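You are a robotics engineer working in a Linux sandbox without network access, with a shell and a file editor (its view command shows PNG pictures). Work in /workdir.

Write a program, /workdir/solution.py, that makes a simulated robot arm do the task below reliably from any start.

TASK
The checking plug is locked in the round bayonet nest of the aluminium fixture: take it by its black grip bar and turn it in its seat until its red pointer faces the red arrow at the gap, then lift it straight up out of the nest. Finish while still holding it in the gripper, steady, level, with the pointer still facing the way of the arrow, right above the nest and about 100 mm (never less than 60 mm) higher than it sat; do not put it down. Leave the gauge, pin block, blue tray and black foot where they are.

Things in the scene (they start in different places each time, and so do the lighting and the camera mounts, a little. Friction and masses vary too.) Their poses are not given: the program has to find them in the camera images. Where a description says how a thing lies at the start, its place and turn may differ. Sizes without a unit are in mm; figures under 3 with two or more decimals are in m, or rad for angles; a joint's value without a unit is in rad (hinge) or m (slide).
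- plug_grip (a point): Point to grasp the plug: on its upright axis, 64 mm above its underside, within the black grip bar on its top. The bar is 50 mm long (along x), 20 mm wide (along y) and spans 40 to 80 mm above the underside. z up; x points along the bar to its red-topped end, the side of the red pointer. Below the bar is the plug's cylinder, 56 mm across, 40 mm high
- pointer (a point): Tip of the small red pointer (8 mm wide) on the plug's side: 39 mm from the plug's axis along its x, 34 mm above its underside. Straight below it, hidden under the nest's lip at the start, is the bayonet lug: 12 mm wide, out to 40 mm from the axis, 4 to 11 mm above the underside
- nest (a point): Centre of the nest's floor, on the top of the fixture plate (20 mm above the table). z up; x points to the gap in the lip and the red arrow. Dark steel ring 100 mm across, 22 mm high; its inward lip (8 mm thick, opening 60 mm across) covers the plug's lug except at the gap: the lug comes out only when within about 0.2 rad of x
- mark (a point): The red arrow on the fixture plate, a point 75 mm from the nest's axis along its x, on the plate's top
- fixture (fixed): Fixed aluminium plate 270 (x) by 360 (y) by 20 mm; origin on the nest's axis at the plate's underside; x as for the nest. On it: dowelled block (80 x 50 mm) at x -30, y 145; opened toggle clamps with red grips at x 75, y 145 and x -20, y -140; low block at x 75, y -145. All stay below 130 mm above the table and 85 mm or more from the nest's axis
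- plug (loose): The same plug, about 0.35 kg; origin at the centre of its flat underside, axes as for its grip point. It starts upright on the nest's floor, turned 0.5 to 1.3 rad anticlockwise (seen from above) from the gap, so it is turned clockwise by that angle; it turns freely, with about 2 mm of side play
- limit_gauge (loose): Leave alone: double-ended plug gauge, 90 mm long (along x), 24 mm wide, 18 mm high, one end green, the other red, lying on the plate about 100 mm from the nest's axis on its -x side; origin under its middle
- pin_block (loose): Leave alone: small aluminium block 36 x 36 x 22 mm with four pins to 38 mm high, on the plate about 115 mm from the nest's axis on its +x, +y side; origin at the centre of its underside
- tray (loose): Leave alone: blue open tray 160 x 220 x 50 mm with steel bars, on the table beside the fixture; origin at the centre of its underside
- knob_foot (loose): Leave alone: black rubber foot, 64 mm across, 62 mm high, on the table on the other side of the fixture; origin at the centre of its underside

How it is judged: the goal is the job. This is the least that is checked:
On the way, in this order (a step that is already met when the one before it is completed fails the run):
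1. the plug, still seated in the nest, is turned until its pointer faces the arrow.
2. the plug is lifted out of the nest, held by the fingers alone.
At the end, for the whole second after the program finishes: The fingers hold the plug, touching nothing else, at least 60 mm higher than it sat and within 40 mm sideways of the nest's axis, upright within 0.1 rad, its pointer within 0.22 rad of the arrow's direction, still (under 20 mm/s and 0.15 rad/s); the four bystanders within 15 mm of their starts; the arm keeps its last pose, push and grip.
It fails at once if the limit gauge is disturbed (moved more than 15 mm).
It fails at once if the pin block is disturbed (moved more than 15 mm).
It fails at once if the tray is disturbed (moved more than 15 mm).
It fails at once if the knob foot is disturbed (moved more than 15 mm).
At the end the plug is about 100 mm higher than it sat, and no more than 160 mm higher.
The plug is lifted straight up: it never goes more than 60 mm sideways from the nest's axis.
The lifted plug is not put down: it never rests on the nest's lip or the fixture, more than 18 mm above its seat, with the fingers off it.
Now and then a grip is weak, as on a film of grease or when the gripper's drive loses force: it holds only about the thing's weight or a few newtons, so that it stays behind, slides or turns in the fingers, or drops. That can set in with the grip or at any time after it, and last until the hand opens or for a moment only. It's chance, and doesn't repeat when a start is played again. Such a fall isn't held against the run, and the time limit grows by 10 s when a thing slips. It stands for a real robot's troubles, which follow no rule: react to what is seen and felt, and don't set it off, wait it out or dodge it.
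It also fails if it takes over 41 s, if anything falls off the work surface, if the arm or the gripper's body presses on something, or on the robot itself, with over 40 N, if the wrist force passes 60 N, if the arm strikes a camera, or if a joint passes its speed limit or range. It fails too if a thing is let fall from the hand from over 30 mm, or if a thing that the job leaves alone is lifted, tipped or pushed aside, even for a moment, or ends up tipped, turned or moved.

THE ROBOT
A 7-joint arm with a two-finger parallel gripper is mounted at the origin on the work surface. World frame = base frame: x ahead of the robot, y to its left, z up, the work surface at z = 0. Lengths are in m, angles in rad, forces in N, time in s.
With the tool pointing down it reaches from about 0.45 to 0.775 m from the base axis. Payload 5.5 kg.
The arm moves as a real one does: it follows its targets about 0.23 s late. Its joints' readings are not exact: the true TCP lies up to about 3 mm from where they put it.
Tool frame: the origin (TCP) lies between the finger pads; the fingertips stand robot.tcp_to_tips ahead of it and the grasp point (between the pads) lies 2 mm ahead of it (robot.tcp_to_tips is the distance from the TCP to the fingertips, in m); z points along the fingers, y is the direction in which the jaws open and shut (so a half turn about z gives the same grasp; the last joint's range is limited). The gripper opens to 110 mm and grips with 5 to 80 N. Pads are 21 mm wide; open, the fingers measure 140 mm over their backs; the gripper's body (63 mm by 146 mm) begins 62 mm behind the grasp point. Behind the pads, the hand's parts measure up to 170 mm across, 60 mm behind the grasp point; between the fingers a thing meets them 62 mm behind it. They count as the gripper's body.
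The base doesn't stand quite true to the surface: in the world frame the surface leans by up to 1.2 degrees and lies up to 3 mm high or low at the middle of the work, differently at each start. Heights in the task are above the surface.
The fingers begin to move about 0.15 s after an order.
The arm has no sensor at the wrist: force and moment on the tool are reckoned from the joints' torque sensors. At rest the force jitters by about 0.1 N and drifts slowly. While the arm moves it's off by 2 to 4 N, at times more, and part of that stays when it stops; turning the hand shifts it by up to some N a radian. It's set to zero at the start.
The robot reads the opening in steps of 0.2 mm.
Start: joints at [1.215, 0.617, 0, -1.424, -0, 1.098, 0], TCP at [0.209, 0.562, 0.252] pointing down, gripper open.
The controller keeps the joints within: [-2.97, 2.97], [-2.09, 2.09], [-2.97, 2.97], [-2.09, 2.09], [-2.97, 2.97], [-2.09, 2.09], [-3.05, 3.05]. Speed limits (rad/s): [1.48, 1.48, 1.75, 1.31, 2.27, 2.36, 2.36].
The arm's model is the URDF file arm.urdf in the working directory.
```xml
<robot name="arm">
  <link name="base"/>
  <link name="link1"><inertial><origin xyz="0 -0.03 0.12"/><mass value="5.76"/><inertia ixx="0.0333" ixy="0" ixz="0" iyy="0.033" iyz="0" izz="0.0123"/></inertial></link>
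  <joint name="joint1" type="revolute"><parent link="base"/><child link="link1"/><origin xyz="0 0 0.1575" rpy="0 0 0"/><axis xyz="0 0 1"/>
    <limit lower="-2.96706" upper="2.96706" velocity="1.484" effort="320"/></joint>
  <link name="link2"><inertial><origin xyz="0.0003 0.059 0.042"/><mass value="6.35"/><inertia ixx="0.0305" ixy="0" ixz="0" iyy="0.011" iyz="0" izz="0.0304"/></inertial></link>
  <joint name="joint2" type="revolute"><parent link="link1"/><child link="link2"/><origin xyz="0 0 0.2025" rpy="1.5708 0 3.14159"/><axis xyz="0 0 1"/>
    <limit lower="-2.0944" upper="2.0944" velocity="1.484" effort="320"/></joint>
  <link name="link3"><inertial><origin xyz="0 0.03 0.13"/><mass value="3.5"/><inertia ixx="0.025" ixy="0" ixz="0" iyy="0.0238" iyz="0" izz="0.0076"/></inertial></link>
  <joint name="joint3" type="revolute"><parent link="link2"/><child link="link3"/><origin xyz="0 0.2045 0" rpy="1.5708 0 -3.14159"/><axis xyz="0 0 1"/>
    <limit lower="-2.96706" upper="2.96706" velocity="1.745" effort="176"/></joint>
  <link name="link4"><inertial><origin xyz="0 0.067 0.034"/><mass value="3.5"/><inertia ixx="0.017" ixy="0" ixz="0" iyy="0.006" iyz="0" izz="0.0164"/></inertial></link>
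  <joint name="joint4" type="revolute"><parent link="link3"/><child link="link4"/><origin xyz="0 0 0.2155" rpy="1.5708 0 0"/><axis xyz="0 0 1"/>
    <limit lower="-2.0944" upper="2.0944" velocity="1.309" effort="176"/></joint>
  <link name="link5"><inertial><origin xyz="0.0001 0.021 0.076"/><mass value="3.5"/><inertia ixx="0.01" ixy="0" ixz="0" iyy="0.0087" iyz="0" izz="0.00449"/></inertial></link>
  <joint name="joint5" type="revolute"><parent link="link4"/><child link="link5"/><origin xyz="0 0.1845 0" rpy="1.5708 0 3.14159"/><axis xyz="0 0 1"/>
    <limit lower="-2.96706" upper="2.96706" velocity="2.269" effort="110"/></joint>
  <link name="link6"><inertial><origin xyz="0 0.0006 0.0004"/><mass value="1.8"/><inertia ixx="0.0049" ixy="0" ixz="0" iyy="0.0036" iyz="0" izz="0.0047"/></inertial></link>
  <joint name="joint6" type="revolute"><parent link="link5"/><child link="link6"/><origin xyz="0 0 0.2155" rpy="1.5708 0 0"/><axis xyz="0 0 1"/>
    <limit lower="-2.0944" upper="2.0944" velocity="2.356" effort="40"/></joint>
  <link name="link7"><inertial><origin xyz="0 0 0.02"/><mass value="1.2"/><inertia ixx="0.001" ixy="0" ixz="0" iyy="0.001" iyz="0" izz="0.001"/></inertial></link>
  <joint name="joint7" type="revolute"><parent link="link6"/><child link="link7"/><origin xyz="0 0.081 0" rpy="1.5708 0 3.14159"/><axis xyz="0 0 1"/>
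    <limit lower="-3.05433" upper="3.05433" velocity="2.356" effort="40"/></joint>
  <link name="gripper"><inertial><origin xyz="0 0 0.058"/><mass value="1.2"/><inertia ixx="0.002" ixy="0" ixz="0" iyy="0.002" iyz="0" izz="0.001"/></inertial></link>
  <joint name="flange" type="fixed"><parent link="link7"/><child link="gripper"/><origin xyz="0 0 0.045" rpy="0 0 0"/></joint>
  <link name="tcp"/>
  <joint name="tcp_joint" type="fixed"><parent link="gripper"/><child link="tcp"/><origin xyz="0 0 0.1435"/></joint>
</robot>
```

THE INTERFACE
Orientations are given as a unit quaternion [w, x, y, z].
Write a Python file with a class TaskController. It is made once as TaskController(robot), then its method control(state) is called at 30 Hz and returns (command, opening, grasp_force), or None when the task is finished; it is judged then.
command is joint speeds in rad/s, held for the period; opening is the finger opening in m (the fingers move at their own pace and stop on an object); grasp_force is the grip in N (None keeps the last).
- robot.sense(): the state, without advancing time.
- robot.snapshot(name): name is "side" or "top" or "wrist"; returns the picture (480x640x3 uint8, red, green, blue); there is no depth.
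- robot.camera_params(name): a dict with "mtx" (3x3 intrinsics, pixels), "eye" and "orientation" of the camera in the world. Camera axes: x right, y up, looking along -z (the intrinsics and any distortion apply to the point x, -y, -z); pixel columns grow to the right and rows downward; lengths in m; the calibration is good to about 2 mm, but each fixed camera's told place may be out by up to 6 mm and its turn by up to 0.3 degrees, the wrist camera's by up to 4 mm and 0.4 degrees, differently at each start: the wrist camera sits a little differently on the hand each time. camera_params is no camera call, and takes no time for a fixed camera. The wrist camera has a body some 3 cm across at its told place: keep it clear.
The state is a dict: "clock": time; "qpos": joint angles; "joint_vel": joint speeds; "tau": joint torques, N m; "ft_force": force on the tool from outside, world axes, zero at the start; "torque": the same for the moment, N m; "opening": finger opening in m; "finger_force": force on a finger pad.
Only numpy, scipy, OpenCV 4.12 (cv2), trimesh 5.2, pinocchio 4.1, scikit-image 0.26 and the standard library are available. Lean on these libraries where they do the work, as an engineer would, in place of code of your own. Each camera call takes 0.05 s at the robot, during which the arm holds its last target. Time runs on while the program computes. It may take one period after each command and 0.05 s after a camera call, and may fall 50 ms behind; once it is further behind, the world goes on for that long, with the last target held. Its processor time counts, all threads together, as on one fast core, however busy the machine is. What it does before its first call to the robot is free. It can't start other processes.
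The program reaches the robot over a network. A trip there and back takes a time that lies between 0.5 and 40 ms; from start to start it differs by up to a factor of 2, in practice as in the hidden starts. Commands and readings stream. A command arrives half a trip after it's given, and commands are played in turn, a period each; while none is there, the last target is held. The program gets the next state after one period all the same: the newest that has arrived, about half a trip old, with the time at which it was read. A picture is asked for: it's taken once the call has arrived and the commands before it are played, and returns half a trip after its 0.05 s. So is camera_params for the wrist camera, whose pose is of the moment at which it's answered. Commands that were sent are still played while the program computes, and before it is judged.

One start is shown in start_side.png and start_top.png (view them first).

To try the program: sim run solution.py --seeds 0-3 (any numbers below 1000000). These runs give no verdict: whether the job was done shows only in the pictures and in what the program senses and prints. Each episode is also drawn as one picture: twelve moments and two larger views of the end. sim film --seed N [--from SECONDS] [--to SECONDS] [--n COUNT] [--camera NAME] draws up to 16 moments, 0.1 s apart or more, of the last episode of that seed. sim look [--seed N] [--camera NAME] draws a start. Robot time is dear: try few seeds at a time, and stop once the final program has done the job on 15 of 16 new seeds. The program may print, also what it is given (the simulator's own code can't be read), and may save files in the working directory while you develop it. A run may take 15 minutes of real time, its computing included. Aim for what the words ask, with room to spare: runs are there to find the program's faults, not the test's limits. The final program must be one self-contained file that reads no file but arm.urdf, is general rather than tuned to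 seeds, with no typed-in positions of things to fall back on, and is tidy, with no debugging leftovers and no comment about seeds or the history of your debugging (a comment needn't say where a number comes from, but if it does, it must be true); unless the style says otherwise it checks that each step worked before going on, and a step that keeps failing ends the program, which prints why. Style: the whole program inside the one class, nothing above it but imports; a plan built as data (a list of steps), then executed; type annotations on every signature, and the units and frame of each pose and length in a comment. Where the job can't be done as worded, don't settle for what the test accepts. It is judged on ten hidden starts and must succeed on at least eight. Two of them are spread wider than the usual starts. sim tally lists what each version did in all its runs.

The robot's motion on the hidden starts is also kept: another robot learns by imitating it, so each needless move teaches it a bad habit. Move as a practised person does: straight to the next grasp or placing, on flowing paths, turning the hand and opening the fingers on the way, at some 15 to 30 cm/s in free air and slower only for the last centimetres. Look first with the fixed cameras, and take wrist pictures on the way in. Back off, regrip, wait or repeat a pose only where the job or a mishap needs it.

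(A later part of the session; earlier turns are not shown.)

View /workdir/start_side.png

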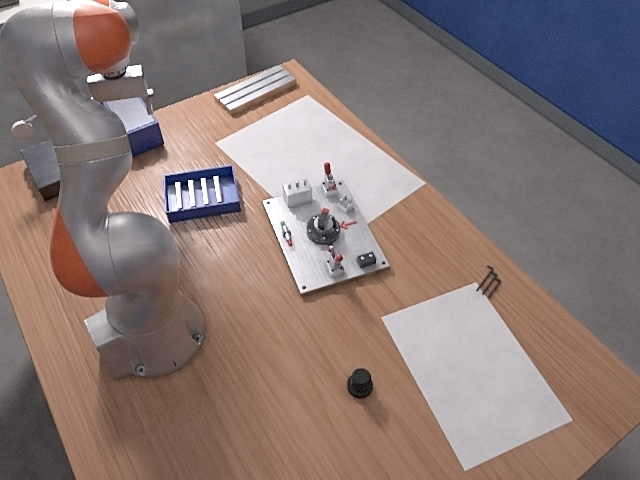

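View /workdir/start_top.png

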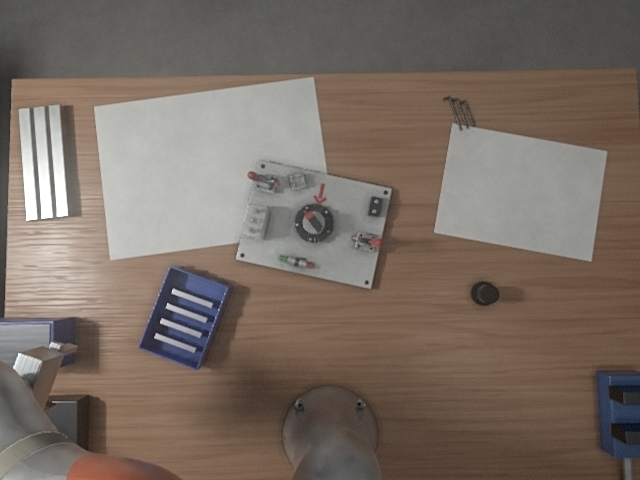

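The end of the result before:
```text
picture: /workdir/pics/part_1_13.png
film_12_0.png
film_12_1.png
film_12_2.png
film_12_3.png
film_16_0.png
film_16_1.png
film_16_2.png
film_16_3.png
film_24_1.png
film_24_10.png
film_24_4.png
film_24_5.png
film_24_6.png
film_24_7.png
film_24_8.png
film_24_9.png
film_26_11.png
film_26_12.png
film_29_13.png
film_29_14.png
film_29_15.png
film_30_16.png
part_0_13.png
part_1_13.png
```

```bash
cd /workdir; python3 - <<'E'
import pickle,glob,numpy as np,pinocchio as pin
np.set_printoptions(precision=3,suppress=True,linewidth=170)
m=pin.buildModelFromUrdf('arm.urdf');d=m.createData()
def G(q):
    o=[]
    for e in np.eye(3):
        m.gravity.linear=-9.81*e;o.append(pin.computeGeneralizedGravity(m,d,q).copy())
    return np.array(o).T
for p in sorted(glob.glob('dev/start*.pkl')):
    st=pickle.load(open(p,'rb'))['state'];A=G(st['qpos']);u=np.linalg.lstsq(A,st['tau'],rcond=None)[0];print(u*1e3,st['tau']-A@u,st['tau']-A[:,2])
print(A)
for k in range(4):
    D=pickle.load(open(f'dev/app{k}.pkl','rb'));print(D[2])
    for p in D[0][:5]:
        st=p[2];A=G(st['qpos']);u=np.linalg.lstsq(A,st['tau'],rcond=None)[0];print('  ',u*1e3,st['tau']-A@u)
L=pickle.load(open('dev/run407259.pkl','rb'))[0]
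for l in L[:8]:print(l[1]['tau'])
E
```

View /workdir/pics/part_1_13.png

```text
[ -19.711   -7.49  1001.551] [ 0.003  0.    -0.005 -0.    -0.008 -0.001  0.011] [ 0.959 -0.566  0.451 -0.183  0.043  0.046  0.011]
[  -3.782  -15.146 1002.114] [ 0.001 -0.    -0.002 -0.    -0.001 -0.004  0.   ] [-0.102 -0.656 -0.065 -0.196 -0.002  0.048  0.   ]
[   0.134  -12.553 1002.354] [ 0.002 -0.    -0.005 -0.001  0.009 -0.009  0.01 ] [-0.268 -0.541 -0.147 -0.129 -0.002  0.03   0.01 ]
[  16.407   -1.249 1001.734] [ 0.002 -0.    -0.004 -0.001 -0.004 -0.008 -0.005] [-0.95   0.05  -0.466  0.114 -0.054 -0.024 -0.005]
[   0.125  -18.691 1002.121] [ 0.001 -0.001 -0.001 -0.002 -0.008 -0.02  -0.003] [-0.397 -0.724 -0.209 -0.229 -0.023  0.039 -0.003]
[  11.241    1.565 1001.732] [ 0.001 -0.    -0.003 -0.001  0.014 -0.01  -0.011] [-0.601  0.079 -0.294  0.128 -0.019 -0.028 -0.011]
[  14.133   -5.436 1001.572] [ 0.002  0.    -0.004 -0.    -0.007 -0.    -0.006] [-0.909 -0.1   -0.45   0.036 -0.053  0.    -0.006]
[  -9.447  -18.55  1001.411] [ 0.005 -0.001 -0.01  -0.002 -0.003 -0.014  0.   ] [ 0.151 -0.79   0.045 -0.296  0.01   0.055  0.   ]
[[-56.442  20.899   0.   ]
 [ 11.864  31.928 -60.187]
 [-27.299  10.885  -0.493]
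 [  5.553  14.943  24.715]
 [ -2.919   0.739  -0.636]
 [ -1.172  -3.155  -0.005]
 [  0.      0.      0.   ]]
[0.596 0.002]
   [ -20.089   -7.695 1001.634] [ 0.003  0.    -0.006  0.    -0.004  0.001  0.003]
   [   3.654   -2.581 1031.322] [-0.012 -0.008  0.024 -0.019  0.011 -0.17  -0.035]
   [-39.427   5.146 993.799] [-0.099  0.006  0.192  0.024  0.16   0.203  0.074]
   [ -13.335    7.527 1001.144] [-0.12  -0.009  0.237 -0.014  0.172 -0.128  0.034]
   [ -18.636   10.207 1009.246] [-0.147 -0.003  0.296  0.003  0.209  0.026  0.05 ]
[ 0.56  -0.128]
   [  -0.093  -13.221 1001.758] [ 0.001 -0.    -0.003 -0.     0.    -0.004  0.008]
   [  -8.212  -18.942 1004.848] [ 0.096  0.008 -0.174  0.011 -0.156  0.114  0.041]
   [-45.514   7.444 965.182] [-0.098  0.025  0.179  0.077  0.183  0.689  0.072]
   [-29.997  -9.485 980.2  ] [ 0.041  0.016 -0.079  0.043 -0.037  0.387  0.072]
   [-48.249   5.717 957.403] [-0.089  0.02   0.17   0.07   0.16   0.615  0.071]
[0.572 0.078]
   [  16.341   -0.764 1001.92 ] [-0.    -0.     0.001 -0.001 -0.    -0.007  0.001]
   [  24.828  -27.92  1012.945] [ 0.235  0.007 -0.42  -0.002 -0.445  0.021 -0.204]
   [ 23.697   0.784 988.568] [-0.01  -0.011  0.018 -0.03   0.012 -0.271 -0.063]
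   [  4.03   -5.641 982.335] [ 0.021 -0.002 -0.043 -0.005  0.007 -0.055  0.   ]
   [ 19.543  -2.16  986.505] [ 0.008 -0.007 -0.017 -0.024 -0.008 -0.208 -0.06 ]
[ 0.592 -0.06 ]
   [  -3.863  -15.678 1001.914] [ 0.003 -0.    -0.005 -0.001 -0.001 -0.006  0.005]
   [ -1.519  -3.199 990.117] [-0.035 -0.005  0.072 -0.012 -0.006 -0.099  0.066]
   [ 10.16   -3.68  985.899] [-0.019 -0.008  0.038 -0.022  0.021 -0.189  0.17 ]
   [  1.862  -2.495 991.089] [-0.052 -0.005  0.107 -0.012  0.016 -0.093  0.105]
   [  3.586   2.224 993.875] [-0.089 -0.006  0.182 -0.01   0.071 -0.079  0.11 ]
[ -0.262 -60.712  -0.627  24.572  -0.642   0.018  -0.002]
[ -0.258 -60.712  -0.63   24.573  -0.653   0.026   0.006]
[ -0.27  -60.719  -0.642  24.58   -0.662   0.017   0.001]
[ -0.27  -60.715  -0.653  24.581  -0.664   0.021  -0.006]
[ -0.279 -60.735  -0.639  24.582  -0.645   0.     -0.001]
[ -0.358 -60.835  -0.649  24.523  -0.658  -0.006  -0.006]
[ -0.558 -61.127  -0.705  24.245  -0.666   0.014  -0.005]
[ -1.193 -61.559  -0.757  23.835  -0.648  -0.012  -0.018]
```

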